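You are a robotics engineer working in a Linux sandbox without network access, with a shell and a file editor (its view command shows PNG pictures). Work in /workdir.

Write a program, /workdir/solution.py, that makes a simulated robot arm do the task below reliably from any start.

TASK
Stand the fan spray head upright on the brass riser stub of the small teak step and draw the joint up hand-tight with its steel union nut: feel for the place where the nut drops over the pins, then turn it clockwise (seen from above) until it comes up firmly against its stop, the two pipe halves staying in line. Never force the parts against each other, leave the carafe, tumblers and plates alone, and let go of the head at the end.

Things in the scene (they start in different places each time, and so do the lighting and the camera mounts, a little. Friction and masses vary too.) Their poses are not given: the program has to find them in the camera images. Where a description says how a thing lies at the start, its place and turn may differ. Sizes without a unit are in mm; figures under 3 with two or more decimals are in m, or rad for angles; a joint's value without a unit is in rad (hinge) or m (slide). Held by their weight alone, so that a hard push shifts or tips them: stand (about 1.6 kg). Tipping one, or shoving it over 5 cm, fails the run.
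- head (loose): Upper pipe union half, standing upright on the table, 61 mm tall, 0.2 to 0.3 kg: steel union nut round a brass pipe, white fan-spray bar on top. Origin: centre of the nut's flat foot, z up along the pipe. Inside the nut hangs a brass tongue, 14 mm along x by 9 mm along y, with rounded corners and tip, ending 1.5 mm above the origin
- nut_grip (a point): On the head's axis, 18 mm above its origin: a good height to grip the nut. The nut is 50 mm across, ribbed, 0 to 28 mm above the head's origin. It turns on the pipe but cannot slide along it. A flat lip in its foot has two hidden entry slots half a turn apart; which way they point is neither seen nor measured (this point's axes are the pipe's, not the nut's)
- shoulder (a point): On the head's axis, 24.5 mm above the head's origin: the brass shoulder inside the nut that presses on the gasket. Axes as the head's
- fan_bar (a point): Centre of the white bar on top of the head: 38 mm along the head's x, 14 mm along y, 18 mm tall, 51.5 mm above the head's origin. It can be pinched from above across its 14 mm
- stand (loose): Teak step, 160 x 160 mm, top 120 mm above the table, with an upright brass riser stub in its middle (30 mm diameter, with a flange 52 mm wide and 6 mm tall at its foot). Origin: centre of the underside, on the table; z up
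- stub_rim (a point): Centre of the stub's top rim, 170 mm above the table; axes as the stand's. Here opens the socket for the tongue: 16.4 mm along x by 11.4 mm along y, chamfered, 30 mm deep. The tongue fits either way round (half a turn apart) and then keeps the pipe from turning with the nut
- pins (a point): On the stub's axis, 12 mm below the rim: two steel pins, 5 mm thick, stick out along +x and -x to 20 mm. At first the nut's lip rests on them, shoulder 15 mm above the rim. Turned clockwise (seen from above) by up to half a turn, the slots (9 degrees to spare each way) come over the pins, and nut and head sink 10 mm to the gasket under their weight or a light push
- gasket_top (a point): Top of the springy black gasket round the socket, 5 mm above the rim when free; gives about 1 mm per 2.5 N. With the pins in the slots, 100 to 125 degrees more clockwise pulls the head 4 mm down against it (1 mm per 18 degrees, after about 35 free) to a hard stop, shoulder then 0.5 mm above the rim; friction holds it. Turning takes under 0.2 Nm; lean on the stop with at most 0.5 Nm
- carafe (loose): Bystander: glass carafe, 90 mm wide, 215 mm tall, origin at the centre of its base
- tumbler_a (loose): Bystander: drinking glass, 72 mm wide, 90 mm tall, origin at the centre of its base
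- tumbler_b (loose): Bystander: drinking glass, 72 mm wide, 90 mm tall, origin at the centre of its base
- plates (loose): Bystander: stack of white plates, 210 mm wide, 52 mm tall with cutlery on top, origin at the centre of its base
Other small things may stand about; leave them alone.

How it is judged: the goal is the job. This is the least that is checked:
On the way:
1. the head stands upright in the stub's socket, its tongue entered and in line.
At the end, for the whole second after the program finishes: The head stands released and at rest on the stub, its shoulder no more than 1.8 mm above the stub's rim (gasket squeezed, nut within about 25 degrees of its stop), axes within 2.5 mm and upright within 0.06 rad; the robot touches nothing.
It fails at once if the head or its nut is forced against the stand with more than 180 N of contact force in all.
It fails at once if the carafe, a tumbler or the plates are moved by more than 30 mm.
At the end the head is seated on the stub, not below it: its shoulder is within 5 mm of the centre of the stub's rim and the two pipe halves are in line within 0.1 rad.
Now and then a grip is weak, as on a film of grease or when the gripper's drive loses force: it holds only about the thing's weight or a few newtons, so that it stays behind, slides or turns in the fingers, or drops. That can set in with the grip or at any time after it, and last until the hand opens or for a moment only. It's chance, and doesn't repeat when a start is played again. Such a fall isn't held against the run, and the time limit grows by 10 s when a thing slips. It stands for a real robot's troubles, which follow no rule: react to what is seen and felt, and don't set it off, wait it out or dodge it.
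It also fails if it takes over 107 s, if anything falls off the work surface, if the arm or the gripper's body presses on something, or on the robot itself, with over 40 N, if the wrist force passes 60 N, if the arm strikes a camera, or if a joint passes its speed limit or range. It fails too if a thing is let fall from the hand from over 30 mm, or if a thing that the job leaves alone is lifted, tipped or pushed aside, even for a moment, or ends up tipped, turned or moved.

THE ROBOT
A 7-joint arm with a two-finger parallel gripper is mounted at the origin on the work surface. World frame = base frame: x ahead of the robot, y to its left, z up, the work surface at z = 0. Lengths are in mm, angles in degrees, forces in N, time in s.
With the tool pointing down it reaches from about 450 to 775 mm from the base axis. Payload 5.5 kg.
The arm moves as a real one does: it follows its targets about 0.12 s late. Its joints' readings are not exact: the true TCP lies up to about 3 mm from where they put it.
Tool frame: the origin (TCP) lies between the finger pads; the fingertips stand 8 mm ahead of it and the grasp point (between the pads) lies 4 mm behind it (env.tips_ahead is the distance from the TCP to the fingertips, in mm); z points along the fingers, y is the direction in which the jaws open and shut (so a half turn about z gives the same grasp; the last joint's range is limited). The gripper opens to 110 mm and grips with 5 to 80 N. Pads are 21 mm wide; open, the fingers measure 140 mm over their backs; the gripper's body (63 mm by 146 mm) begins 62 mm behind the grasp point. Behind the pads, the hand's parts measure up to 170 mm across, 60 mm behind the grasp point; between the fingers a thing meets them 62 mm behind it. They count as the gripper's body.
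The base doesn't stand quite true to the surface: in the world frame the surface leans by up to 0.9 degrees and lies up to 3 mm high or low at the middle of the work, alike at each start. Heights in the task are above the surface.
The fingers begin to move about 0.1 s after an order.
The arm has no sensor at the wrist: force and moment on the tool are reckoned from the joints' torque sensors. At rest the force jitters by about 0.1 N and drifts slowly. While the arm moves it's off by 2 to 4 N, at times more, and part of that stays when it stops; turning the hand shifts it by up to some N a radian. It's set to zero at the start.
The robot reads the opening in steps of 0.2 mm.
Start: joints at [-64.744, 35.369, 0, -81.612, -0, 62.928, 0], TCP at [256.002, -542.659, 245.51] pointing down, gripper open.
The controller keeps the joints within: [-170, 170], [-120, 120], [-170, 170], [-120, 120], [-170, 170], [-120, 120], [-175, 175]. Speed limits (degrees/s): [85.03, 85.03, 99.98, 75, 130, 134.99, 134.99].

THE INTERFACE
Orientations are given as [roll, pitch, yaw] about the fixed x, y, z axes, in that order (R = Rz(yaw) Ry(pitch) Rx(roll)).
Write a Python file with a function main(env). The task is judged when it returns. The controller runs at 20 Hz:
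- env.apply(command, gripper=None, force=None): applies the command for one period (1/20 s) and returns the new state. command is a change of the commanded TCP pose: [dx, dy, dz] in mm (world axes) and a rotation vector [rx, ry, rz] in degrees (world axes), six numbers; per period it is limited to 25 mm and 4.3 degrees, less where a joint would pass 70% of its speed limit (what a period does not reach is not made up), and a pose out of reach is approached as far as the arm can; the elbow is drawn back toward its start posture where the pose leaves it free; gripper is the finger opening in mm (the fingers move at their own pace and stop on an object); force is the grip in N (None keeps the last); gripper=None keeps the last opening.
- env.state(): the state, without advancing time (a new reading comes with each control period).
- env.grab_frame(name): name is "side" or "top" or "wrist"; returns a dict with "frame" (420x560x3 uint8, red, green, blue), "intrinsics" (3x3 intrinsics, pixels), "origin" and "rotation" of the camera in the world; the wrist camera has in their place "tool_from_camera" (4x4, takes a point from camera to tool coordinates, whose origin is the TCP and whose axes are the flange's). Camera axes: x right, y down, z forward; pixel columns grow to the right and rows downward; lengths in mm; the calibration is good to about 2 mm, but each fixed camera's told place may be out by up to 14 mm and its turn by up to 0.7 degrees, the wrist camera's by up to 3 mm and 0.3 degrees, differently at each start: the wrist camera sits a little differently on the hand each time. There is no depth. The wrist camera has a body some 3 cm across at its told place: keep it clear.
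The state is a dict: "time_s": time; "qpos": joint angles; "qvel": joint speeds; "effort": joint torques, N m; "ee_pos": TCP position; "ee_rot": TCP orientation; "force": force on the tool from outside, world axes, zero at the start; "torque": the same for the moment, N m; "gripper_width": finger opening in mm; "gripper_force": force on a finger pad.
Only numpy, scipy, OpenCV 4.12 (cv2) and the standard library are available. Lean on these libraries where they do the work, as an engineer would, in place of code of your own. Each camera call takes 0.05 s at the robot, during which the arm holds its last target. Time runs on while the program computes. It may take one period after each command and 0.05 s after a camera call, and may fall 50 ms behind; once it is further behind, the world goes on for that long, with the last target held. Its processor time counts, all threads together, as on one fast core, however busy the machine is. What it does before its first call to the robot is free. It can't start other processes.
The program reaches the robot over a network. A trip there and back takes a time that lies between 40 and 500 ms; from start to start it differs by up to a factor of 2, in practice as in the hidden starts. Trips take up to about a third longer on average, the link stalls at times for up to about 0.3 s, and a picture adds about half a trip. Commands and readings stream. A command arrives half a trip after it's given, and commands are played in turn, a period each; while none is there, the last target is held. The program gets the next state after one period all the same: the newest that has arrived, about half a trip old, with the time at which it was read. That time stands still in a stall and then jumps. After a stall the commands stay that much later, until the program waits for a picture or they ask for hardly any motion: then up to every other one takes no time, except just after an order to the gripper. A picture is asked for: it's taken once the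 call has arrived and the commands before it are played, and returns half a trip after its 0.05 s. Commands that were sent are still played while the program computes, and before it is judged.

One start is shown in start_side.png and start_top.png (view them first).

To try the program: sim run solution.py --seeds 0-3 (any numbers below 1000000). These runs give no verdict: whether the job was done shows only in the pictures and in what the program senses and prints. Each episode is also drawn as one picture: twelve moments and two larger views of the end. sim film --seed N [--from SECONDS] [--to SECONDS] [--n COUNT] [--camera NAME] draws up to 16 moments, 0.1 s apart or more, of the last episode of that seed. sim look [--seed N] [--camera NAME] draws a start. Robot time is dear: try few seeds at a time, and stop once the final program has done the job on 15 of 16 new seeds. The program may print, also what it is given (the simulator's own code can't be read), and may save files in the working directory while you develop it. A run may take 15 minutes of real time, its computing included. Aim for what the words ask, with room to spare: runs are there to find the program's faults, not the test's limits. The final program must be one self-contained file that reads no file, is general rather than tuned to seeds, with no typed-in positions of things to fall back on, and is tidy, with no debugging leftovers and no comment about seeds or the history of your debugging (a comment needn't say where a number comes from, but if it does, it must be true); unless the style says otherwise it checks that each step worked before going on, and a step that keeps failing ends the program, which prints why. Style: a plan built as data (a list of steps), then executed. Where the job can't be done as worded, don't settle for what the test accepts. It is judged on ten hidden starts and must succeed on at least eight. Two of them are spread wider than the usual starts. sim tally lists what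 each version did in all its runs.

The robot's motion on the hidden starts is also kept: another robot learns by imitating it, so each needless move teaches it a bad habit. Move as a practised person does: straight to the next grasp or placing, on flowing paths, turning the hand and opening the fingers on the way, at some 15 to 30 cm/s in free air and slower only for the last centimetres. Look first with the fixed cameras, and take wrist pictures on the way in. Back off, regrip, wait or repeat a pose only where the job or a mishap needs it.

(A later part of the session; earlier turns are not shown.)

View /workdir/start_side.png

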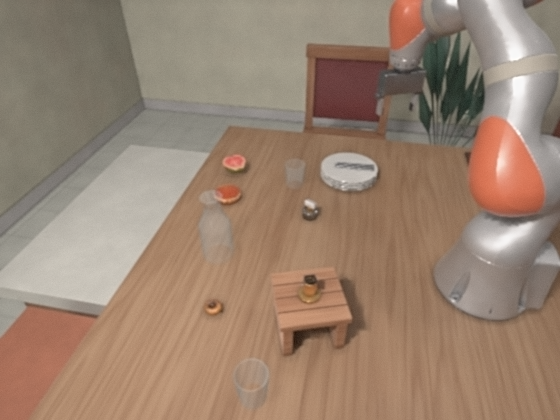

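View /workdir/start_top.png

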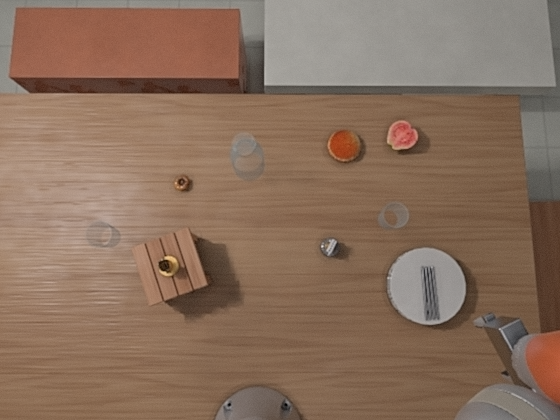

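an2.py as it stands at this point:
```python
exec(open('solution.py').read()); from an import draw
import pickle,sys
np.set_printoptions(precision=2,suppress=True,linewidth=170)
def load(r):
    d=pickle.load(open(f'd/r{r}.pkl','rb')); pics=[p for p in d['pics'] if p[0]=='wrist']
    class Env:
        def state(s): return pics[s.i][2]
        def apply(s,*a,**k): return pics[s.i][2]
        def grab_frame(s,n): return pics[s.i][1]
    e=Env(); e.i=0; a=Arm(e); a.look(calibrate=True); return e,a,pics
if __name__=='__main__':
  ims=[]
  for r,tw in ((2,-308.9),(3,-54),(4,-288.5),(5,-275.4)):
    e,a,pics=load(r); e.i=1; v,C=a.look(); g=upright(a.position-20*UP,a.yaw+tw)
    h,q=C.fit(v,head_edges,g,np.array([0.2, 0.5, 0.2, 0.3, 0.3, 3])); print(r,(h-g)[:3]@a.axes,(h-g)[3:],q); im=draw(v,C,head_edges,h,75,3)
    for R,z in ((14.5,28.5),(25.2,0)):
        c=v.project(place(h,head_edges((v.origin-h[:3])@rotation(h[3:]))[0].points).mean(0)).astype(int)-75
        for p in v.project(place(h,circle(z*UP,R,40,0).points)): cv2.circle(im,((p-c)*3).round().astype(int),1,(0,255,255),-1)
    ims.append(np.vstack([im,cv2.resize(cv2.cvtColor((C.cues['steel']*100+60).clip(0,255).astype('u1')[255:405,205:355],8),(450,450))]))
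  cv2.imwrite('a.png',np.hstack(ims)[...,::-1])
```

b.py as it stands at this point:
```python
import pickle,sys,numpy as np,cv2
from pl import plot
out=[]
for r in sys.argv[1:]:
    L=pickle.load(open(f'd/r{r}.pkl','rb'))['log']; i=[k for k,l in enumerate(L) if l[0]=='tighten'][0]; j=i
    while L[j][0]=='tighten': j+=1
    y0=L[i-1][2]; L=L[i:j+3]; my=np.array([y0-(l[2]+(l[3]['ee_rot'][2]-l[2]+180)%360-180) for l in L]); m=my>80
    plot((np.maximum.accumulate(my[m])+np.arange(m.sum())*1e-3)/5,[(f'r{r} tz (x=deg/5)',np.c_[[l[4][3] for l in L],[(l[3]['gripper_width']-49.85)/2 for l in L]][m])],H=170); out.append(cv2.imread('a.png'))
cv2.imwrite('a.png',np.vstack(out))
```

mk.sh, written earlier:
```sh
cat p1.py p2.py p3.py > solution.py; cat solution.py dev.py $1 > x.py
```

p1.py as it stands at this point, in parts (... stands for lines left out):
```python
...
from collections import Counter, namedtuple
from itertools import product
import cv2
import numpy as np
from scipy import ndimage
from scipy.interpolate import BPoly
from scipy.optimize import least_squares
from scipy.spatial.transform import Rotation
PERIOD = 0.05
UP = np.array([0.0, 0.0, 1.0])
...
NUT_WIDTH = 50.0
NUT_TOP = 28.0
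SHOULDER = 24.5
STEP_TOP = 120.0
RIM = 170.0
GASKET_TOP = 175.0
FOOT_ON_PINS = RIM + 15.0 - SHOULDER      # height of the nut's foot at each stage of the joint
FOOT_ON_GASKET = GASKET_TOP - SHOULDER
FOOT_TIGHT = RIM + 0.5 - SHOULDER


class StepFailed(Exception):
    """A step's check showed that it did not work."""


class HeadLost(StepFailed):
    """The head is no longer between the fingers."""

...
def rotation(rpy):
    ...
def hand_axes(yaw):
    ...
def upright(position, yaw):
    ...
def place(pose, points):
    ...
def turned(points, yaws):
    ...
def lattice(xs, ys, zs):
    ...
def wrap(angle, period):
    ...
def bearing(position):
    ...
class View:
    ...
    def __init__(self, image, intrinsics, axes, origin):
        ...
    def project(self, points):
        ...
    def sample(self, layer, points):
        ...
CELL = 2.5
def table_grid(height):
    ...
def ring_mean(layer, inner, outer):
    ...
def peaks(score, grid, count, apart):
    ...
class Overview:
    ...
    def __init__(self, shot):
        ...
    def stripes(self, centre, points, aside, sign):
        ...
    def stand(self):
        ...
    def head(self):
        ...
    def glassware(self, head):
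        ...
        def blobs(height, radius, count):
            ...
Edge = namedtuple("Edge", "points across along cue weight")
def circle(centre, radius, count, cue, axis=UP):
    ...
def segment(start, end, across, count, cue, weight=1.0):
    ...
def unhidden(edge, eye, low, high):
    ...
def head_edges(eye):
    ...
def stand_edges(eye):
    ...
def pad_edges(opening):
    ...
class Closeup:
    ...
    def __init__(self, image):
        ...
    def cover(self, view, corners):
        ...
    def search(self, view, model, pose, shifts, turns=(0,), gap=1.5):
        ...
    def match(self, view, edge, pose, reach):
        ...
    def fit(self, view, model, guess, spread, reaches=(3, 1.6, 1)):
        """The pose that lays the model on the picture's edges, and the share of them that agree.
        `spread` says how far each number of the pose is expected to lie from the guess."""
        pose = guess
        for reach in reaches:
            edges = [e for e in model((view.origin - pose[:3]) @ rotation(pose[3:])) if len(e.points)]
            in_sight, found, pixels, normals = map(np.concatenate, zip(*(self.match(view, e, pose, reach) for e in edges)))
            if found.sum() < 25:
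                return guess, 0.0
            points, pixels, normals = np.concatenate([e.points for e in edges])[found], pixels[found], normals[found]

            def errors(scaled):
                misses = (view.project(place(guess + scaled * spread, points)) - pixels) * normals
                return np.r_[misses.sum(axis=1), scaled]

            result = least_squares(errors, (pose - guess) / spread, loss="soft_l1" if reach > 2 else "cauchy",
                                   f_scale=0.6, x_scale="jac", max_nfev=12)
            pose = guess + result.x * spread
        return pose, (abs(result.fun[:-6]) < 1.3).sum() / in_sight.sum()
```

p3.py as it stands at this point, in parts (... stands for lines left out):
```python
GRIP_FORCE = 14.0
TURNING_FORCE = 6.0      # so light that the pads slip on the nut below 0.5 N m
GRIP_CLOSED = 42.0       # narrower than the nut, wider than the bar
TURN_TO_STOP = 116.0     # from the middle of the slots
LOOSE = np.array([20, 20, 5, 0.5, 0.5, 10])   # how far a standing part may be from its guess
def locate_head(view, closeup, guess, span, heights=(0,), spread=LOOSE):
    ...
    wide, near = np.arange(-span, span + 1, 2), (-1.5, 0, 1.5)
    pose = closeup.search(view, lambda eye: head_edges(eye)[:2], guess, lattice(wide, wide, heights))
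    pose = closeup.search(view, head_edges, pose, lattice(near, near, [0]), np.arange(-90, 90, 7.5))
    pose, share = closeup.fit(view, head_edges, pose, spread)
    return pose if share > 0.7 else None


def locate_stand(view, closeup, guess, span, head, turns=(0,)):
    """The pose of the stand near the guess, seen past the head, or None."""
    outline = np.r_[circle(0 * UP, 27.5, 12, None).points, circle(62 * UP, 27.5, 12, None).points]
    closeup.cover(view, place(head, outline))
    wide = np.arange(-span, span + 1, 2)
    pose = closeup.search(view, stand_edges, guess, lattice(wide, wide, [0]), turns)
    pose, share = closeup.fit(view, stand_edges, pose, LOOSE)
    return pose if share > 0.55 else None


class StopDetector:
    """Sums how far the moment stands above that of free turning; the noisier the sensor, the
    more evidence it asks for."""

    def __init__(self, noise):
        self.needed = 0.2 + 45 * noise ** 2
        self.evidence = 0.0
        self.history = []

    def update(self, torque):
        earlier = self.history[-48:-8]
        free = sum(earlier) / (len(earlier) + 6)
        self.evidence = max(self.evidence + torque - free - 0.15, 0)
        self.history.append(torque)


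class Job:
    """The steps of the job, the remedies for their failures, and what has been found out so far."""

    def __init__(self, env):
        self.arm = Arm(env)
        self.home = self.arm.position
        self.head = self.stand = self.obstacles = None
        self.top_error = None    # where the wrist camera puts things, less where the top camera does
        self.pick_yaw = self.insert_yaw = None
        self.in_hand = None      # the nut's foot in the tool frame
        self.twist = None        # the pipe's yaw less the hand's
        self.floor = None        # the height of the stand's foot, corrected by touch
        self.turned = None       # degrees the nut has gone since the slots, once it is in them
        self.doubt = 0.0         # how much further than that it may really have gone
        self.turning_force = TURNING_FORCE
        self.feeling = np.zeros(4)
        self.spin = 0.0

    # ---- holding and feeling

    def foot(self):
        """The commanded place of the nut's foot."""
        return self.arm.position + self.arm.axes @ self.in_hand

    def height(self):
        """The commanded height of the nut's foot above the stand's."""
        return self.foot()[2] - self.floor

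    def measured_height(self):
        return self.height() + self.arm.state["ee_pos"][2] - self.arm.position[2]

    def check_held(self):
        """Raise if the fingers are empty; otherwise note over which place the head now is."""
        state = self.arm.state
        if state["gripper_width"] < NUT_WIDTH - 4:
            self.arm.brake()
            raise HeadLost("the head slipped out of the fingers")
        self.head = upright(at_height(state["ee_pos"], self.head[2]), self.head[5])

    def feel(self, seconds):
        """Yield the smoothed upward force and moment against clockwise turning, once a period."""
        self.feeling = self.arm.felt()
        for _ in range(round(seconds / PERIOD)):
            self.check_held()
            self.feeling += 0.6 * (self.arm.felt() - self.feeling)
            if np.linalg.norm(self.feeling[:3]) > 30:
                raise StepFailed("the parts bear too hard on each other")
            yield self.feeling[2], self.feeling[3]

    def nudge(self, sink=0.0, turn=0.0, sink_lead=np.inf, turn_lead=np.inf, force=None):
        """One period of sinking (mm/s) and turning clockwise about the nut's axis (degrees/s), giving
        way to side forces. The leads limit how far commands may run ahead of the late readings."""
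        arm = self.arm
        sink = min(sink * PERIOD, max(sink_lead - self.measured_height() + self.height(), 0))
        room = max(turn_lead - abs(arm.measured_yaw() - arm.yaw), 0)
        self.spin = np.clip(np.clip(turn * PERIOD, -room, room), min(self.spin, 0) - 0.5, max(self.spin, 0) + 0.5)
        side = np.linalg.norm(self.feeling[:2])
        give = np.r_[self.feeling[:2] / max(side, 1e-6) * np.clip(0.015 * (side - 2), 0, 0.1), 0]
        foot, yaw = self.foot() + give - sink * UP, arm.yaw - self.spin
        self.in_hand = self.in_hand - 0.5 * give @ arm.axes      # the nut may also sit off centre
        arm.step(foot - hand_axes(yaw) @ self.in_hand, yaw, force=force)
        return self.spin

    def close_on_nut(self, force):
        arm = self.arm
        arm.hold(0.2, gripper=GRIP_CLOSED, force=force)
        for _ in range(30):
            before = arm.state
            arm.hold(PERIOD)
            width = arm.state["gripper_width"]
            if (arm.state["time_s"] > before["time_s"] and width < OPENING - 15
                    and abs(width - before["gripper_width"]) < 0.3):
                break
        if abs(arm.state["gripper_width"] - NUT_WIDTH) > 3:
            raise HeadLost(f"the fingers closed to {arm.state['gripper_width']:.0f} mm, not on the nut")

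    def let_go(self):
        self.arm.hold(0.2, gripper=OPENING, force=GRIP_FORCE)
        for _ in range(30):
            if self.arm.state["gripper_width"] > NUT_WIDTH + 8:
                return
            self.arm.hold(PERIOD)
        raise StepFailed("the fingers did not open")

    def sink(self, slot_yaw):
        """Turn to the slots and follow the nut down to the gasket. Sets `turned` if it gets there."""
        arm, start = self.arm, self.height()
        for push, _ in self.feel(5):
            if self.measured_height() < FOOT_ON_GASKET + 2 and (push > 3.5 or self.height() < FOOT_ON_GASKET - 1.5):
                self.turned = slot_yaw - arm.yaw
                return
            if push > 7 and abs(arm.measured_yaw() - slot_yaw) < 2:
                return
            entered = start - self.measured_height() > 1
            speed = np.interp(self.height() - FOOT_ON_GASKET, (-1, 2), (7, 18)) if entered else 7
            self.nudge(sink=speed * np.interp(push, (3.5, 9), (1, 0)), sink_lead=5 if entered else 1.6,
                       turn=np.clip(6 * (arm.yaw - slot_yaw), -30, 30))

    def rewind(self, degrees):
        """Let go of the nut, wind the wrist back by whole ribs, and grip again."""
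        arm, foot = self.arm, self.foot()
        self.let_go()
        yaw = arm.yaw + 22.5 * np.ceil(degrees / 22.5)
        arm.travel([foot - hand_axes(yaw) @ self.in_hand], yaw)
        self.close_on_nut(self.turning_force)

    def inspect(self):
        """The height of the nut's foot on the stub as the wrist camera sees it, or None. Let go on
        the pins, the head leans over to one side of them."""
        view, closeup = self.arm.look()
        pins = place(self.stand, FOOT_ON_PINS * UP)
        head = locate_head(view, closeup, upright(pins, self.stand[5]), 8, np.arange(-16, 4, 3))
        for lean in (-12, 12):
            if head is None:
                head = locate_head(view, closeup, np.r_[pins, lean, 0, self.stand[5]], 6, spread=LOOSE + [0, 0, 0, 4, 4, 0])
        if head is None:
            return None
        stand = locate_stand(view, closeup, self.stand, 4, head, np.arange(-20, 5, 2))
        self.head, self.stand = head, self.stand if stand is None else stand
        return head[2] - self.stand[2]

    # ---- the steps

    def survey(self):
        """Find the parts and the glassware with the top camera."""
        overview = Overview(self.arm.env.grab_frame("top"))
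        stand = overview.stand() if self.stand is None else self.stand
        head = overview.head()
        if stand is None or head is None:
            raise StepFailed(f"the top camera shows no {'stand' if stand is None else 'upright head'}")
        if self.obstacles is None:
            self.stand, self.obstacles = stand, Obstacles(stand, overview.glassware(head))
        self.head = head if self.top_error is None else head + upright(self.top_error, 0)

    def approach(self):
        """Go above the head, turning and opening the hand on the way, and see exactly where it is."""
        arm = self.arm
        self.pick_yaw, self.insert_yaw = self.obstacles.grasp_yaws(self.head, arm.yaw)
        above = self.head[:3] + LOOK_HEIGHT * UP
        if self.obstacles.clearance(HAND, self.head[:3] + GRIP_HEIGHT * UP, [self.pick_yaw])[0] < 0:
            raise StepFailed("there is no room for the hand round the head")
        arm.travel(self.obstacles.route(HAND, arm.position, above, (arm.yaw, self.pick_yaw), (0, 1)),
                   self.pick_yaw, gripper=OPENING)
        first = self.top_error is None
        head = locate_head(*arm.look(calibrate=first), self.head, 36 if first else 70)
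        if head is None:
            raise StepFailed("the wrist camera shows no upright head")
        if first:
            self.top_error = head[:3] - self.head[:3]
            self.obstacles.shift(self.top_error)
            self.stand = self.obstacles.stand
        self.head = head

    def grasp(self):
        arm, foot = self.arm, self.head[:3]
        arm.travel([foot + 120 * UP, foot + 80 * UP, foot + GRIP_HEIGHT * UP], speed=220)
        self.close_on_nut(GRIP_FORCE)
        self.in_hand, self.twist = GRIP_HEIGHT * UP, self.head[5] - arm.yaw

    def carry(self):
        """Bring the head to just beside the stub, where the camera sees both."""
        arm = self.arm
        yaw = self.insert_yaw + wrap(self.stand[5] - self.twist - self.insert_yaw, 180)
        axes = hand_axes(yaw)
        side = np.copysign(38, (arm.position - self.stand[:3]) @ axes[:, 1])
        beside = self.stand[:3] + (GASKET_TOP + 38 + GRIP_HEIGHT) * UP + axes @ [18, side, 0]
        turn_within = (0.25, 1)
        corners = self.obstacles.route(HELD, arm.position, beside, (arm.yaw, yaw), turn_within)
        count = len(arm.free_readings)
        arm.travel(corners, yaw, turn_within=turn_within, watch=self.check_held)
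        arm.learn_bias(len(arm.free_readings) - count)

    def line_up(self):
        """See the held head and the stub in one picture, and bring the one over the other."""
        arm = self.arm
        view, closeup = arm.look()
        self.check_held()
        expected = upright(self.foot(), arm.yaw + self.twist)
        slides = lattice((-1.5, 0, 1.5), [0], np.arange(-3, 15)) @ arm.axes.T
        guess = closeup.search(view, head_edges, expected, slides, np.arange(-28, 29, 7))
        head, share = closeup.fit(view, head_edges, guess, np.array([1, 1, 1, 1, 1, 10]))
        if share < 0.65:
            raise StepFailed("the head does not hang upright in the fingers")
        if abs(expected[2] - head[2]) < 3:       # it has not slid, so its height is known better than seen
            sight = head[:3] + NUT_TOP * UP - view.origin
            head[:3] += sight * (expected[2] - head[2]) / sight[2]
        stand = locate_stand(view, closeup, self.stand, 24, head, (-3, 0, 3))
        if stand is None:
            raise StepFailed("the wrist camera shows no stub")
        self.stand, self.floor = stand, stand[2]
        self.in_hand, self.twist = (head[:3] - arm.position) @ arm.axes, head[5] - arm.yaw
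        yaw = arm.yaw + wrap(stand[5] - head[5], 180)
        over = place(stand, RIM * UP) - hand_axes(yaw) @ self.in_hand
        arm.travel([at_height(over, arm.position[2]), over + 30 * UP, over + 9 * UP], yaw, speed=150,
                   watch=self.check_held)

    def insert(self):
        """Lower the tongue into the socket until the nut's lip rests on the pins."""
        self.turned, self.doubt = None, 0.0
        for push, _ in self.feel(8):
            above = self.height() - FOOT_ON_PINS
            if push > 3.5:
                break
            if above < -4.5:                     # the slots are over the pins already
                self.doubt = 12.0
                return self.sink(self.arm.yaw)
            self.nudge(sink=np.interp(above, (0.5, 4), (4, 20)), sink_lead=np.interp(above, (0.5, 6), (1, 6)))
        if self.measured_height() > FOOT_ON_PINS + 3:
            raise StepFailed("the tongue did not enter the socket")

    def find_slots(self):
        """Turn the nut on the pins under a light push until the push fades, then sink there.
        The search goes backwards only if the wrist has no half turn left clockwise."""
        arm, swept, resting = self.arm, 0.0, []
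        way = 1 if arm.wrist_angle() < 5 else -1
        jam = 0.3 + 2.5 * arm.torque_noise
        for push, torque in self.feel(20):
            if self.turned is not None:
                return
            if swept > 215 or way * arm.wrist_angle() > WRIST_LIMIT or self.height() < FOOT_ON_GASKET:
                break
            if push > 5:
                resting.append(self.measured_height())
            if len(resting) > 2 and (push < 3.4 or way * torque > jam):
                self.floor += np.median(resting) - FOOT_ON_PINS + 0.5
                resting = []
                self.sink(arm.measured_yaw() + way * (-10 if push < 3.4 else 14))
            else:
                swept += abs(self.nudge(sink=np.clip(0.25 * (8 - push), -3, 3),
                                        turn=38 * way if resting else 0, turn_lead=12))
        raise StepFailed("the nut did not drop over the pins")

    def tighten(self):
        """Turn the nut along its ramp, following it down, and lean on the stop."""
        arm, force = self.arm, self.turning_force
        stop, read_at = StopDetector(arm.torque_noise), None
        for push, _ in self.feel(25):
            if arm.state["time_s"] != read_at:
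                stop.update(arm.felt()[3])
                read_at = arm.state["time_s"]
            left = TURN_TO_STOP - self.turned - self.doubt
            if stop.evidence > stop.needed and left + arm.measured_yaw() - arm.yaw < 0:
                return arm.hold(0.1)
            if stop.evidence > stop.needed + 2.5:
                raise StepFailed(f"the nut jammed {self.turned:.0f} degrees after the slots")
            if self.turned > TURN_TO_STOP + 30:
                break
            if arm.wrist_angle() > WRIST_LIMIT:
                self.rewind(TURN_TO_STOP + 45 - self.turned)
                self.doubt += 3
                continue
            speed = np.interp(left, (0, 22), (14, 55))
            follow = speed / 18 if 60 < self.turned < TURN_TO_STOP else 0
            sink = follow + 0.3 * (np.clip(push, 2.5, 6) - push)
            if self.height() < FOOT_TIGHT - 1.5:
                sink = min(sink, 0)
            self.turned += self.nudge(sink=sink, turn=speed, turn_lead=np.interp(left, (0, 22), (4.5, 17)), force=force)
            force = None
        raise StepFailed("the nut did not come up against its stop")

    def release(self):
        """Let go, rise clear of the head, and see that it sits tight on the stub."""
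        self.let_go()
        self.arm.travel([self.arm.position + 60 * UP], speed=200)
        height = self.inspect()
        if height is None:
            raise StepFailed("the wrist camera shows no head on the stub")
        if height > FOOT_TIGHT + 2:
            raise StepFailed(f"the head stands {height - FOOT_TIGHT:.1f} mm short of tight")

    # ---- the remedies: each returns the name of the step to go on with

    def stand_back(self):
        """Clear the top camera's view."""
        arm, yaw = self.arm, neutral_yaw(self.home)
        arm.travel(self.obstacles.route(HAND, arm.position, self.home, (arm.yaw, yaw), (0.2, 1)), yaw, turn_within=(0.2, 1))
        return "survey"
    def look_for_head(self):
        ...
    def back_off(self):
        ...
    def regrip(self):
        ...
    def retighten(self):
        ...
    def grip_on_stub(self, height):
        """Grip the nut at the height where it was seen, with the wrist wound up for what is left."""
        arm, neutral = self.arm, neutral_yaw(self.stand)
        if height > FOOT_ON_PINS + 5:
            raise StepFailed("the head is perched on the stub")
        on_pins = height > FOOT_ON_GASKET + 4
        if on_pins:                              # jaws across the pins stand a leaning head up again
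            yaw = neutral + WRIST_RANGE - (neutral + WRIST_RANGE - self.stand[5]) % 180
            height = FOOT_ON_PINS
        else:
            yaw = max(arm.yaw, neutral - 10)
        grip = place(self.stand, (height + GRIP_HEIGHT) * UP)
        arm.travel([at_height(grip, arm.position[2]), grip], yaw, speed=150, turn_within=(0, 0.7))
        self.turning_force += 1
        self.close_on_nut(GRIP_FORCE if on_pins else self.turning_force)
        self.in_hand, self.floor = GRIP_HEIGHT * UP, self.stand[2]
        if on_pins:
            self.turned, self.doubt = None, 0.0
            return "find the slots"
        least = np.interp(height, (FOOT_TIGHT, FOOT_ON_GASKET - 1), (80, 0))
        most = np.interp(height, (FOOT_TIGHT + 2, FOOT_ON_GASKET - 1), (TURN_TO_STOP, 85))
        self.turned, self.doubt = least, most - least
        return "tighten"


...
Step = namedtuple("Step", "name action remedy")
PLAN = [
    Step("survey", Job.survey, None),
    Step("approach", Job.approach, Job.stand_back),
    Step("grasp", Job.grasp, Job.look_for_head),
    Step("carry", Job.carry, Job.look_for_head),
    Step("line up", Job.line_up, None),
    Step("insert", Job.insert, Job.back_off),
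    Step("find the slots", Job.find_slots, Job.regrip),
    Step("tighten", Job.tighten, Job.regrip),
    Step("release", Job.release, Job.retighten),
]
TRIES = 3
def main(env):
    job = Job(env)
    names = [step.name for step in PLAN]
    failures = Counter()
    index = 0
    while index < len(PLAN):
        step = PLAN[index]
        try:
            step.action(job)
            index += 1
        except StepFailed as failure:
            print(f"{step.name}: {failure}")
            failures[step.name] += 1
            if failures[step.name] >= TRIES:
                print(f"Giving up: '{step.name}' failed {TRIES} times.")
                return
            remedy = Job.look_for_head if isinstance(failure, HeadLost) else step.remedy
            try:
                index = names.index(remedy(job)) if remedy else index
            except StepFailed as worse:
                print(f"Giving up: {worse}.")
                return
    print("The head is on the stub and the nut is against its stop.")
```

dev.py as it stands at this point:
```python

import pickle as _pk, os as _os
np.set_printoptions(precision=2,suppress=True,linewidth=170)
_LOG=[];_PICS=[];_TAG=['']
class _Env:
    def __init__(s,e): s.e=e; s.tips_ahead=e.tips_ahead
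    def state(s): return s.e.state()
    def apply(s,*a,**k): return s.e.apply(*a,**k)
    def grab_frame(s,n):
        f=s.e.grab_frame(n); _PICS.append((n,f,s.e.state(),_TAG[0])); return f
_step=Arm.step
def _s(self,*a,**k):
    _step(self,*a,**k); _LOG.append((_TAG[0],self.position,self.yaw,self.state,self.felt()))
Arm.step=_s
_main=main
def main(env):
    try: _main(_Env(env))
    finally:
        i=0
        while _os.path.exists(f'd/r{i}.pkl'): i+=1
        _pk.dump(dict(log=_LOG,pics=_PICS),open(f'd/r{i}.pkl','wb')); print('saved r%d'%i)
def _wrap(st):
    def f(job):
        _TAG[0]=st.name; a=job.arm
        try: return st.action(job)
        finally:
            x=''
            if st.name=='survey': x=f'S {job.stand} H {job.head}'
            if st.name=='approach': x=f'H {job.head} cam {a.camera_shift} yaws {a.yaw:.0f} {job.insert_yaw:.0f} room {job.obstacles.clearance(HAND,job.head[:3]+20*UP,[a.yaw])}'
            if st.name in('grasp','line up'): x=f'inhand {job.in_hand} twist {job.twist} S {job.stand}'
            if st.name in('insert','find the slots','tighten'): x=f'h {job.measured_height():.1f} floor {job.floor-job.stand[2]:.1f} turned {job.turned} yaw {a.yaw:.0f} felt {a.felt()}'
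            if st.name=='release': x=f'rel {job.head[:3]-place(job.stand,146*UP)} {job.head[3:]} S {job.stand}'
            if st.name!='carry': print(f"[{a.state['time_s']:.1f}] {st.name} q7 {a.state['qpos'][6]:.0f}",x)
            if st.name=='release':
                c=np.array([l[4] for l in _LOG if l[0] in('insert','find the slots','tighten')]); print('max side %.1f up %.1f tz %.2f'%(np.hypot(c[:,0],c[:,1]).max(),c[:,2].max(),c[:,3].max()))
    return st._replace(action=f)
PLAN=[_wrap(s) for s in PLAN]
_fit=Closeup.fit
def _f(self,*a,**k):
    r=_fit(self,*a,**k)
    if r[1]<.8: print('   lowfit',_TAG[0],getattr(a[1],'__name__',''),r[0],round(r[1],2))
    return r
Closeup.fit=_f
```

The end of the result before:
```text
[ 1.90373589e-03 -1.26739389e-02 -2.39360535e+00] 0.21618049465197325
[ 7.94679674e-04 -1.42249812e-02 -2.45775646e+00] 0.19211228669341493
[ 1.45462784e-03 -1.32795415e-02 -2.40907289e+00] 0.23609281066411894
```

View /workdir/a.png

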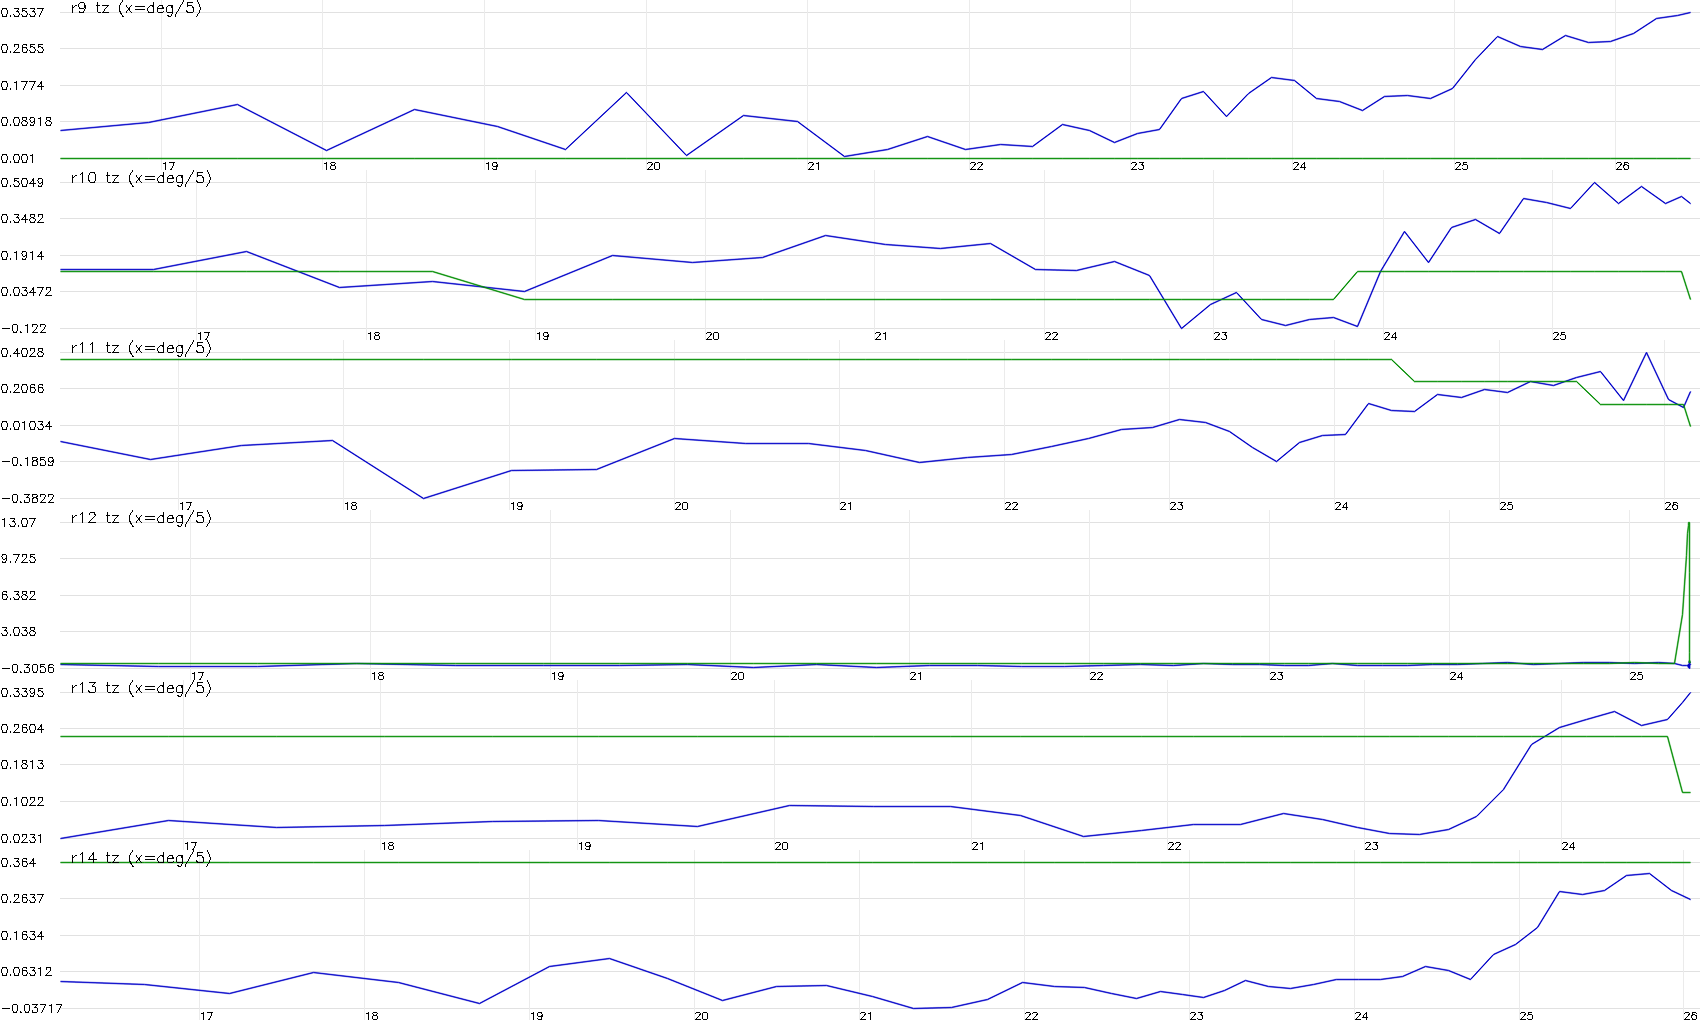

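```bash
cd /workdir; python3 - <<'E'
s=open('p1.py').read()
a=s.index("            def errors(scaled)");b=s.index("in_sight.sum()\n")+len("in_sight.sum()\n")
s=s[:a]+'''            def misses(scaled):
                return ((view.project(place(guess + scaled * spread, points)) - pixels) * normals).sum(axis=1)

            def errors(scaled):              # a Cauchy loss on the edges, a plain one on the guess
                miss, scale = misses(scaled), 0.6 * reach
                return np.r_[np.sign(miss) * scale * np.sqrt(np.log1p((miss / scale) ** 2)), scaled]

            best = least_squares(errors, (pose - guess) / spread, x_scale="jac", max_nfev=12).x
            pose = guess + best * spread
        return pose, (abs(misses(best)) < 1.3).sum() / in_sight.sum()
'''+s[b:]
s=s.replace("FOOT_TIGHT = RIM + 0.5 - SHOULDER\n","FOOT_TIGHT = RIM + 0.5 - SHOULDER\n\nSURFACE_SLOPE = np.array([0.0015, -0.0133])   # the work surface's lean in this cell: dz/dx, dz/dy\n")
open('p1.py','w').write(s)
s=open('p3.py').read()
a=s.index("def locate_stand");b=s.index("class StopDetector")
s=s[:a]+'''def locate_stand(view, closeup, guess, head):
    """The pose of the stand near the guess, whose height is good, seen past the head; or None."""
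    outline = np.r_[circle(0 * UP, 27.5, 12, None).points, circle(62 * UP, 27.5, 12, None).points]
    closeup.cover(view, place(head, outline))
    wide = np.arange(-24, 25, 2)
    pose = closeup.search(view, stand_edges, guess, lattice(wide, wide, [0]), (-3, 0, 3))
    pose, share = closeup.fit(view, stand_edges, pose, np.array([20, 20, 0.1, 0.2, 0.2, 10]))
    return pose if share > 0.5 else None


'''+s[b:]
s=s.replace("locate_stand(view, closeup, self.stand, 24, head, (-3, 0, 3))","locate_stand(view, closeup, self.stand, head)")
a=s.index("        stand = locate_stand(view, closeup, self.stand, 4,");b=s.index("    # ---- the steps")
s=s[:a]+'''        self.head = head
        return head[2] - self.floor

'''+s[b:]
s=s.replace('''            self.stand = self.obstacles.stand
''','''            self.floor = head[2] + SURFACE_SLOPE @ (self.obstacles.stand - head)[:2]
            self.stand = upright(at_height(self.obstacles.stand, self.floor), self.stand[5])
''')
s=s.replace('''    """Sums how far the moment stands above that of free turning; the noisier the sensor, the
    more evidence it asks for."""''','''    """Sums, over the angle turned, how far the moment stands above that of free turning. The
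    noisier the sensor, the more evidence it asks for."""''')
s=s.replace("self.needed = 0.2 + 45 * noise ** 2","self.needed = 0.12 + 30 * noise ** 2").replace("def update(self, torque):","def update(self, torque, degrees):").replace("self.evidence + torque - free - 0.15, 0)","self.evidence + (torque - free - 0.14) * np.clip(degrees, 0, 0.8), 0)")
s=s.replace('''        stop, read_at = StopDetector(arm.torque_noise), None''','''        stop, read_at = StopDetector(arm.torque_noise), arm.measured_yaw()''').replace('''            if arm.state["time_s"] != read_at:
                stop.update(arm.felt()[3])
                read_at = arm.state["time_s"]
''','''            if arm.measured_yaw() != read_at:
                stop.update(arm.felt()[3], read_at - arm.measured_yaw())
                read_at = arm.measured_yaw()
''').replace("stop.needed + 2.5","stop.needed + 2").replace("(0, 22), (14, 55)","(0, 22), (10, 55)").replace("(4.5, 17)","(3.2, 17)").replace("return arm.hold(0.1)","return")
s=s.replace("if height > FOOT_TIGHT + 2:","if height > FOOT_TIGHT + 2.6:")
s=s.replace("grip = place(self.stand, (height + GRIP_HEIGHT) * UP)","grip = at_height(self.head, self.floor + height + GRIP_HEIGHT)").replace("self.in_hand, self.floor = GRIP_HEIGHT * UP, self.stand[2]","self.in_hand = GRIP_HEIGHT * UP")
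open('p3.py','w').write(s)
s=open('dev.py').read()
s=s.replace("x=f'rel {job.head[:3]-place(job.stand,146*UP)} {job.head[3:]} S {job.stand}'","x=f'rel {job.head[:2]-place(job.stand,146*UP)[:2]} {job.head[2]-job.floor-146:.1f} pipe {wrap(job.head[5]-job.stand[5],180):.0f} noise {a.torque_noise:.2f}'")
s=s.replace("x=f'inhand {job.in_hand} twist {job.twist} S {job.stand}'","x=f'inhand {job.in_hand} twist {job.twist or 0:.1f} S {job.stand}'").replace("turned {job.turned} yaw","turned {-999 if job.turned is None else job.turned:.0f} yaw").replace("if st.name!='carry':","if st.name not in('carry','survey','grasp'):")
open('dev.py','w').write(s)
E
sh mk.sh; sim run x.py --seeds 40-47 | grep -v -e drawn -e printed
```

```text
seed 40: ran (19.41 s, 0.26 s of it while the program computed)
  peaks (forces smoothed over 0.04 s; joint_speed as a share of its limit): {'wrist_N': 11.72, 'joint_speed': 0.42}
    [3.8] approach q7 -85 H [551.45 125.58  -5.52  -0.34  -0.24 -21.61] cam [-0.96 -1.63 -1.52] yaws 294 292 room [140.04]
    [8.6] line up q7 -128 inhand [-0.33 -0.42 20.  ] twist -314.5 S [ 482.41 -182.41   -1.62   -0.01   -0.07  -25.65]
    [10.4] insert q7 -129 h 160.2 floor 0.0 turned -999 yaw 289 felt [-1.66  0.24  4.79  0.07]
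    [13.2] find the slots q7 -67 h 150.7 floor -0.0 turned -0 yaw 221 felt [-1.42  0.26 -0.45  0.22]
    [16.7] tighten q7 50 h 146.4 floor -0.0 turned 124 yaw 97 felt [2.06 2.65 2.58 0.49]
    [18.0] release q7 56 rel [0.12 1.4 ] 1.0 pipe -20 noise 0.09
    max side 4.2 up 14.4 tz 0.49
    The head is on the stub and the nut is against its stop.
    saved r16
seed 41: ran (18.7 s, 0.25 s of it while the program computed)
  peaks (forces smoothed over 0.04 s; joint_speed as a share of its limit): {'wrist_N': 14.92, 'joint_speed': 0.42}
    [4.0] approach q7 -147 H [ 474.86 -102.45   -2.26   -0.29   -0.09   28.48] cam [1.23 0.35 2.69] yaws 335 327 room [122.17]
       lowfit line up head_edges [461.28 155.46 206.     0.33   0.35  29.96] 0.74
    [8.5] line up q7 -106 inhand [-1.55 -0.16 20.  ] twist -294.1 S [468.37 197.99  -6.22   0.07   0.04  18.44]
    [10.3] insert q7 -107 h 160.3 floor 0.0 turned -999 yaw 313 felt [-1.91  0.91  6.69 -0.05]
    [12.7] find the slots q7 -60 h 150.5 floor 0.1 turned -0 yaw 260 felt [-1.26 -0.49  1.53 -0.  ]
    [16.1] tighten q7 54 h 146.4 floor 0.1 turned 124 yaw 136 felt [ 0.45 -1.48  3.71  0.29]
    [17.3] release q7 61 rel [-0.75  0.51] 1.5 pipe -20 noise 0.03
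    max side 4.6 up 17.3 tz 0.30
    The head is on the stub and the nut is against its stop.
    saved r15
seed 42: ran (30.16 s, 0.51 s of it while the program computed)
  peaks (forces smoothed over 0.04 s; joint_speed as a share of its limit): {'wrist_N': 12.63, 'joint_speed': 0.5}
    [3.9] approach q7 -147 H [ 603.03 -163.43   -0.02   -0.17   -0.25   13.8 ] cam [-0.74 -0.81  0.69] yaws 327 325 room [84.02]
    [8.4] line up q7 -130 inhand [-0.91 -0.74 20.  ] twist -310.8 S [544.79  77.5   -3.32   0.05  -0.07  10.95]
    [10.8] insert q7 -132 h 160.1 floor 0.0 turned -999 yaw 322 felt [-1.9   0.74  6.08 -0.19]
    [13.6] find the slots q7 -83 h 151.7 floor -0.0 turned 0 yaw 268 felt [ 0.29 -0.24  0.24  0.33]
    [20.2] tighten q7 58 h 146.3 floor -0.0 turned 146 yaw 122 felt [ 0.65 -0.65  4.44  0.16]
    tighten: the nut did not come up against its stop
    [27.6] tighten q7 47 h 144.8 floor -0.0 turned 102 yaw 137 felt [0.07 0.39 7.18 0.44]
    [28.7] release q7 50 rel [-0.32  1.03] 0.8 pipe -54 noise 0.16
    max side 6.1 up 15.7 tz 0.55
    The head is on the stub and the nut is against its stop.
    saved r18
seed 43: ran (19.65 s, 0.33 s of it while the program computed)
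  peaks (forces smoothed over 0.04 s; joint_speed as a share of its limit): {'wrist_N': 12.77, 'joint_speed': 0.41}
    [3.2] approach q7 -105 H [ 547.82 -290.67    0.8    -0.11   -0.5   -27.58] cam [1.81 0.31 1.  ] yaws 270 316 room [81.63]
    [8.0] line up q7 -124 inhand [-0.73 -0.44 20.  ] twist -291.8 S [554.79  24.95  -3.35   0.14   0.01  18.94]
    [10.2] insert q7 -125 h 160.1 floor 0.0 turned -999 yaw 311 felt [-0.92  1.73  5.63 -0.15]
    [12.6] find the slots q7 -83 h 151.6 floor -0.1 turned -0 yaw 262 felt [-0.55  0.42  1.7   0.12]
    [16.8] tighten q7 39 h 146.4 floor -0.1 turned 129 yaw 133 felt [ 1.77 -2.24  3.51  0.47]
    [18.1] release q7 45 rel [-0.83  0.15] 1.8 pipe -20 noise 0.11
    max side 4.6 up 15.0 tz 0.47
    The head is on the stub and the nut is against its stop.
    saved r17
seed 44: ran (21.09 s, 0.22 s of it while the program computed)
  peaks (forces smoothed over 0.04 s; joint_speed as a share of its limit): {'wrist_N': 12.43, 'joint_speed': 0.39}
    [3.5] approach q7 -118 H [ 446.61 -201.7    -0.8    -0.32   -0.33   -4.33] cam [-0.51 -1.52  2.61] yaws 290 328 room [113.25]
    [8.3] line up q7 -120 inhand [-0.88 -0.33 20.  ] twist -295.2 S [529.56 141.1   -5.16   0.08   0.01  26.55]
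    [10.6] insert q7 -123 h 160.3 floor 0.0 turned -999 yaw 322 felt [-1.3   1.81  5.49  0.21]
    [13.4] find the slots q7 -68 h 151.3 floor 0.1 turned 0 yaw 259 felt [-1.41  1.55  1.46  0.05]
    [18.2] tighten q7 59 h 146.4 floor 0.1 turned 133 yaw 126 felt [ 0.95 -0.16  3.03  0.4 ]
    [19.6] release q7 65 rel [-1.07  1.26] 1.0 pipe -15 noise 0.11
    max side 5.4 up 15.4 tz 0.42
    The head is on the stub and the nut is against its stop.
    saved r19
seed 45: ran (19.56 s, 0.33 s of it while the program computed)
  peaks (forces smoothed over 0.04 s; joint_speed as a share of its limit): {'wrist_N': 10.37, 'joint_speed': 0.45}
    [3.9] approach q7 -152 H [ 595.28 -215.8     0.43   -0.18   -0.08    7.86] cam [-1.86  0.22 -0.16] yaws 326 332 room [123.3]
    [8.7] line up q7 -134 inhand [-1.38 -0.22 20.  ] twist -315.9 S [582.64 165.98  -4.66   0.04  -0.03  17.43]
    [10.4] insert q7 -135 h 160.3 floor 0.0 turned -999 yaw 333 felt [ 0.02 -1.55  5.71 -0.28]
    [13.1] find the slots q7 -77 h 150.7 floor -0.0 turned -0 yaw 269 felt [ 0.09 -0.08  1.54 -0.08]
    [17.0] tighten q7 45 h 146.3 floor -0.0 turned 129 yaw 141 felt [ 0.15 -1.8   2.51  0.39]
    [18.2] release q7 50 rel [-1.31  0.35] -0.2 pipe -20 noise 0.12
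    max side 6.0 up 12.9 tz 0.39
    The head is on the stub and the nut is against its stop.
    saved r20
seed 46: ran (23.25 s, 0.28 s of it while the program computed)
  peaks (forces smoothed over 0.04 s; joint_speed as a share of its limit): {'wrist_N': 12.26, 'joint_speed': 0.49}
    [3.1] approach q7 -16 H [ 662.86 -164.01   -1.36   -0.49   -0.15   40.51] cam [1.29 0.23 0.52] yaws 188 332 room [57.12]
    [8.9] line up q7 -125 inhand [ 0.77 -0.49 20.  ] twist -144.0 S [563.06 172.79  -5.88  -0.02   0.     6.8 ]
    [10.7] insert q7 -129 h 160.1 floor 0.0 turned -999 yaw 331 felt [-0.49 -0.4   6.28 -0.04]
    [13.5] find the slots q7 -67 h 150.6 floor -0.0 turned -0 yaw 261 felt [-1.18 -3.23  2.04 -0.01]
    [16.7] tighten q7 45 h 146.1 floor -0.0 turned 122 yaw 139 felt [ 0.43 -1.06  2.99  0.33]
    [17.9] release q7 51 rel [-0.31  0.09] 2.8 pipe -21 noise 0.05
    max side 4.7 up 13.6 tz 0.33
    release: the head stands 2.8 mm short of tight
    [20.7] tighten q7 17 h 148.3 floor -0.0 turned 36 yaw 178 felt [-0.14 -0.94  2.17  0.41]
    [21.8] release q7 19 rel [-0.46  0.94] 1.6 pipe -27 noise 0.05
    max side 4.7 up 13.6 tz 0.42
    The head is on the stub and the nut is against its stop.
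    saved r21
seed 47: ran (18.19 s, 0.23 s of it while the program computed)
  peaks (forces smoothed over 0.04 s; joint_speed as a share of its limit): {'wrist_N': 9.65, 'joint_speed': 0.51}
    [3.0] approach q7 -34 H [ 580.96 -225.81    0.01   -0.61    0.06   18.07] cam [ 0.47 -0.02 -1.58] yaws 202 342 room [124.23]
    [8.5] line up q7 -128 inhand [-0.45 -0.21 20.  ] twist -182.4 S [646.34 299.55  -6.83  -0.03  -0.11 -22.85]
    [10.2] insert q7 -131 h 160.4 floor 0.0 turned -999 yaw 340 felt [-1.21 -0.46  6.23 -0.1 ]
    [12.1] find the slots q7 -98 h 150.5 floor 0.2 turned -0 yaw 302 felt [-1.42 -1.17  1.9  -0.12]
    [15.7] tighten q7 21 h 146.3 floor 0.2 turned 125 yaw 176 felt [ 2.13 -1.19  3.27  0.35]
    [16.8] release q7 25 rel [-1.06 -0.63] 1.3 pipe -20 noise 0.08
    max side 4.7 up 12.7 tz 0.37
    The head is on the stub and the nut is against its stop.
    saved r22
8 run
```

```bash
cd /workdir; cat > b.py <<'E'
from an2 import *
ims=[]
for r in range(9,23):
    d=pickle.load(open(f'd/r{r}.pkl','rb')); L=d['log']; gf=np.array([l[3]['gripper_force'] for l in L]); tz=np.array([l[4][3] for l in L])
    for i in np.where((gf[:-1]>2)&(gf[1:]<=2))[0]: print(r,tz[i-4:i+1],tz[i+1:i+5],gf[i-1:i+1],'drop %.2f'%(tz[i]-tz[i+1]))
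for r in (15,17,20,21):
    e,a,pics=load(r); e.i=2; v,C=a.look(); g=upright(a.position-80*UP,0)
    h=locate_head(v,C,g,8); print(r,h[:3]-a.position,h[3:]); ims.append(draw(v,C,head_edges,h,56,4))
    for k,ee in enumerate(([0],[1],[0,1],[0,2,3,4,5,6])):
        print('    ',ee,(C.fit(v,lambda eye:[head_edges(eye)[j] for j in ee],h,LOOSE)[0]-h)[2].round(2),end='')
    print()
cv2.imwrite('a.png',np.hstack(ims)[...,::-1])
E
python3 b.py
```

View /workdir/a.png

```text
9 [0.3  0.34 0.35 0.35 0.37] [0.03 0.03 0.04 0.04] [14.02 14.  ] drop 0.33
10 [0.49 0.41 0.44 0.41 0.38] [0.1  0.11 0.08 0.08] [14. 14.] drop 0.29
11 [0.4  0.15 0.1  0.19 0.22] [-0.11 -0.11 -0.11 -0.09] [14. 14.] drop 0.33
11 [0.38 0.4  0.29 0.34 0.37] [-0.05 -0.08 -0.07 -0.07] [14. 14.] drop 0.41
12 [0.16 0.17 0.14 0.18 0.14] [-0.12 -0.09 -0.11 -0.14] [14. 14.] drop 0.26
12 [ 0.06 -0.07  0.    0.03  0.03] [-0.28 -0.26 -0.25 -0.24] [14. 14.] drop 0.31
12 [0.44 0.46 0.33 0.4  0.43] [0.11 0.14 0.12 0.12] [13.99 13.99] drop 0.32
13 [0.3  0.27 0.28 0.32 0.34] [ 0.   -0.01 -0.01 -0.01] [14.09 14.  ] drop 0.34
14 [0.33 0.29 0.26 0.32 0.37] [ 0.01  0.   -0.   -0.01] [14. 14.] drop 0.36
15 [0.29 0.31 0.3  0.43 0.41] [0.05 0.03 0.02 0.03] [14. 14.] drop 0.36
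16 [0.49 0.43 0.38 0.49 0.46] [0.18 0.24 0.23 0.22] [14. 14.] drop 0.28
17 [0.42 0.44 0.33 0.31 0.34] [0.04 0.04 0.07 0.05] [14. 14.] drop 0.30
18 [ 0.04  0.1   0.13  0.04 -0.1 ] [-0.47 -0.4  -0.41 -0.42] [14. 14.] drop 0.37
18 [0.51 0.44 0.33 0.22 0.04] [-0.33 -0.26 -0.27 -0.22] [14.06 14.  ] drop 0.37
19 [0.36 0.38 0.33 0.3  0.09] [-0.05 -0.12 -0.07 -0.05] [14. 14.] drop 0.14
20 [0.39 0.33 0.43 0.59 0.62] [0.32 0.29 0.35 0.35] [14. 14.] drop 0.30
21 [0.33 0.34 0.31 0.31 0.34] [ 0.01 -0.   -0.02 -0.01] [13.99 13.99] drop 0.33
21 [0.41 0.39 0.37 0.35 0.37] [0.04 0.02 0.   0.01] [13.99 13.99] drop 0.33
22 [0.35 0.35 0.35 0.36 0.37] [ 0.02 -0.01  0.   -0.01] [14.1 14. ] drop 0.34
15 [  0.47  -0.53 -79.03] [-0.06 -0.1  -2.09]
     [0] -0.37     [1] 0.0     [0, 1] -0.05     [0, 2, 3, 4, 5, 6] -0.36
17 [ -0.14  -0.14 -78.64] [-0.21 -0.07 -1.29]
     [0] -1.71     [1] 0.0     [0, 1] -0.52     [0, 2, 3, 4, 5, 6] -0.79
20 [ -0.64   0.29 -80.5 ] [-0.02  0.2  -3.03]
     [0] -0.54     [1] 0.0     [0, 1] -0.18     [0, 2, 3, 4, 5, 6] -0.44
21 [ -0.49   1.15 -77.55] [  0.33   0.03 -14.47]
     [0] 0.01     [1] 0.0     [0, 1] 1.32     [0, 2, 3, 4, 5, 6] -0.56
```

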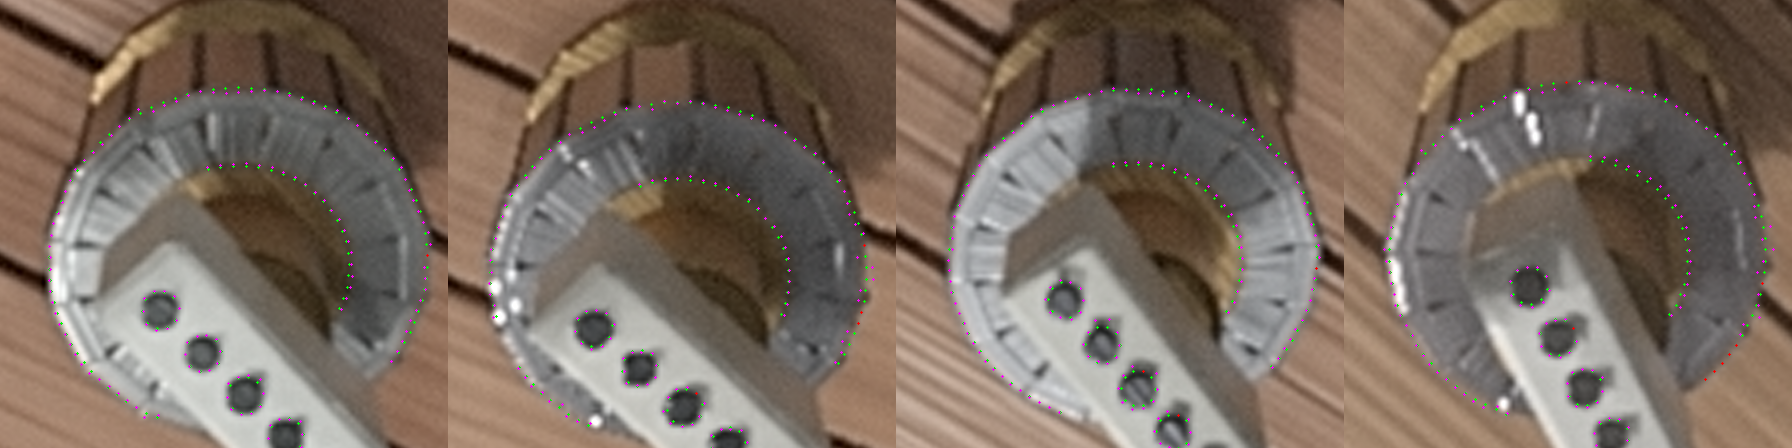

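```bash
cd /workdir; python3 - <<'E'
s=open('p3.py').read()
a=s.index("    def let_go");b=s.index("    def sink(")
s=s[:a]+'''    def let_go(self):
        """Open the fingers, and return the moment that they held. The sensor's error stands still
        while the arm does, so the drop in its reading is a clean measure."""
        arm, holding, free = self.arm, [self.arm.felt()[3]] * 2, []
        arm.hold(PERIOD, gripper=OPENING)
        for _ in range(40):
            (free if arm.state["gripper_width"] > NUT_WIDTH + 2 else holding).append(arm.felt()[3])
            if arm.state["gripper_width"] > NUT_WIDTH + 12:
                return np.mean(holding[-3:-1]) - np.mean(free)
            arm.hold(PERIOD)
        raise StepFailed("the fingers did not open")

'''+s[b:]
a=s.index("            if stop.evidence > stop.needed and");b=s.index("            if arm.wrist_angle() > WRIST_LIMIT")
s=s[:a]+'''            due = left + arm.measured_yaw() - arm.yaw < 0
            if stop.evidence > stop.needed and due or self.turned > TURN_TO_STOP + 15:
                return arm.hold(0.2)
            if stop.evidence > stop.needed + 2:
                raise StepFailed(f"the nut jammed {self.turned:.0f} degrees after the slots")
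'''+s[b:]
s=s.replace('''                self.rewind(TURN_TO_STOP + 45 - self.turned)
''','''                if due:
                    return arm.hold(0.2)
                self.rewind(TURN_TO_STOP + 40 - self.turned)
''')
a=s.index("    def release");b=s.index("    # ---- the remedies")
s=s[:a]+'''    def release(self):
        """Let go, rise clear of the head, and check that the nut leant on its stop and sits down."""
        moment = self.let_go()
        self.arm.travel([self.arm.position + 60 * UP], speed=200)
        height = self.inspect()
        if height is None:
            raise StepFailed("the wrist camera shows no head on the stub")
        if moment < STOP_TORQUE or height > FOOT_ON_GASKET:
            raise StepFailed(f"the nut is not tight: it held {moment:.2f} N m, {height - FOOT_TIGHT:.1f} mm above its seat")
        print(f"The nut stopped against {moment:.2f} N m.")

'''+s[b:]
s=s.replace("LOOSE = ","STOP_TORQUE = 0.18       # more than it takes to turn the nut under a light push\nLOOSE = ",1)
s=s.replace('''        least = np.interp(height, (FOOT_TIGHT, FOOT_ON_GASKET - 1), (80, 0))
        most = np.interp(height, (FOOT_TIGHT + 2, FOOT_ON_GASKET - 1), (TURN_TO_STOP, 85))
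        self.turned, self.doubt = least, most - least
''','''        self.turned = np.interp(height, (FOOT_TIGHT, FOOT_ON_GASKET - 1), (70, 0))
        self.doubt = TURN_TO_STOP - self.turned
''')
s=s.replace("    print(\"The head is on the stub and the nut is against its stop.\")","    print(\"Done: the head stands tight on the stub.\")")
open('p3.py','w').write(s)
E
cat > touch.py <<'E'
def _touch(job):
    a=job.arm; _TAG[0]='touch'
    def t(xy,z,w):
        a.travel([np.r_[xy,a.position[2]]],gripper=w,force=30); a.hold(.5); a.travel([np.r_[xy,z+8+job.floor+3]],speed=100); a.hold(.5); f0=a.felt()[2]; R=[]
        while a.felt()[2]-f0<7 and a.position[2]>z+job.floor+3: a.step(a.position-.06*UP,a.yaw); R.append((a.state['ee_pos'][2],a.felt()[2]-f0))
        R=np.array(R); R=R[(R[:,1]>2.5)&(np.arange(len(R))>len(R)-25)]; z0=np.polyfit(R[:,1],R[:,0],1)[1]-8-job.floor
        a.travel([np.r_[xy,228]],speed=150); return z0
    c=job.head[:2]; n=t(c,174,42); d=a.axes[:2,0]*68
    s1=t(c+d,120,0); s2=t(c-d,120,0); print('TOUCH nut top',n,'step',s1,s2,'shoulder above rim',n-(s1+s2)/2+120-3.5-170)
PLAN.append(Step('touch',_touch,None))
E
sh mk.sh touch.py; sim run x.py --seeds 42,46 | grep -v -e drawn -e printed
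```

```text
seed 42: ran (36.99 s, 0.3 s of it while the program computed)
  peaks (forces smoothed over 0.04 s; joint_speed as a share of its limit): {'wrist_N': 15.02, 'joint_speed': 0.48}
    [3.8] approach q7 -147 H [ 602.98 -163.49   -0.28   -0.16   -0.16   13.81] cam [-0.78 -0.81  0.63] yaws 327 325 room [84.02]
    [8.3] line up q7 -131 inhand [-0.67 -0.72 20.  ] twist -311.2 S [544.85  77.62  -3.58   0.06  -0.06  10.98]
    [10.5] insert q7 -132 h 160.1 floor 0.0 turned -999 yaw 322 felt [-1.21 -0.84  6.17 -0.14]
    [13.1] find the slots q7 -85 h 151.4 floor -0.1 turned 0 yaw 270 felt [1.64 0.39 1.35 0.39]
    [17.6] tighten q7 37 h 146.4 floor -0.1 turned 128 yaw 142 felt [0.44 1.24 3.29 0.17]
    The nut stopped against 0.33 N m.
    [18.9] release q7 41 rel [-0.37 -0.05] 1.2 pipe -25 noise 0.16
    max side 6.1 up 16.5 tz 0.52
    TOUCH nut top 175.82901431166533 step 120.74868996371978 122.10999270380992 shoulder above rim 0.8996729779004795
    Done: the head stands tight on the stub.
    saved r24
seed 46: ran (33.8 s, 0.13 s of it while the program computed)
  peaks (forces smoothed over 0.04 s; joint_speed as a share of its limit): {'wrist_N': 18.04, 'joint_speed': 0.45}
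    [3.2] approach q7 -16 H [ 662.89 -164.     -1.34   -0.5    -0.16   40.51] cam [1.28 0.24 0.49] yaws 188 332 room [57.12]
    [8.8] line up q7 -125 inhand [ 0.83 -0.54 20.  ] twist -144.0 S [562.94 172.82  -5.86  -0.     0.02   6.81]
    [10.6] insert q7 -129 h 160.1 floor 0.0 turned -999 yaw 331 felt [-0.66 -0.36  5.49 -0.03]
    [13.3] find the slots q7 -71 h 150.7 floor -0.0 turned -0 yaw 265 felt [-0.37 -1.45  2.48 -0.02]
    [17.1] tighten q7 49 h 146.3 floor -0.0 turned 126 yaw 139 felt [ 1.32 -0.97  2.75  0.27]
    The nut stopped against 0.34 N m.
    [18.4] release q7 53 rel [-0.01 -0.12] 2.5 pipe -20 noise 0.05
    max side 5.1 up 13.5 tz 0.34
    TOUCH nut top 176.97710289368095 step 121.86602761748546 123.14886283617611 shoulder above rim 0.9696576668501677
    Done: the head stands tight on the stub.
    saved r23
2 run
```

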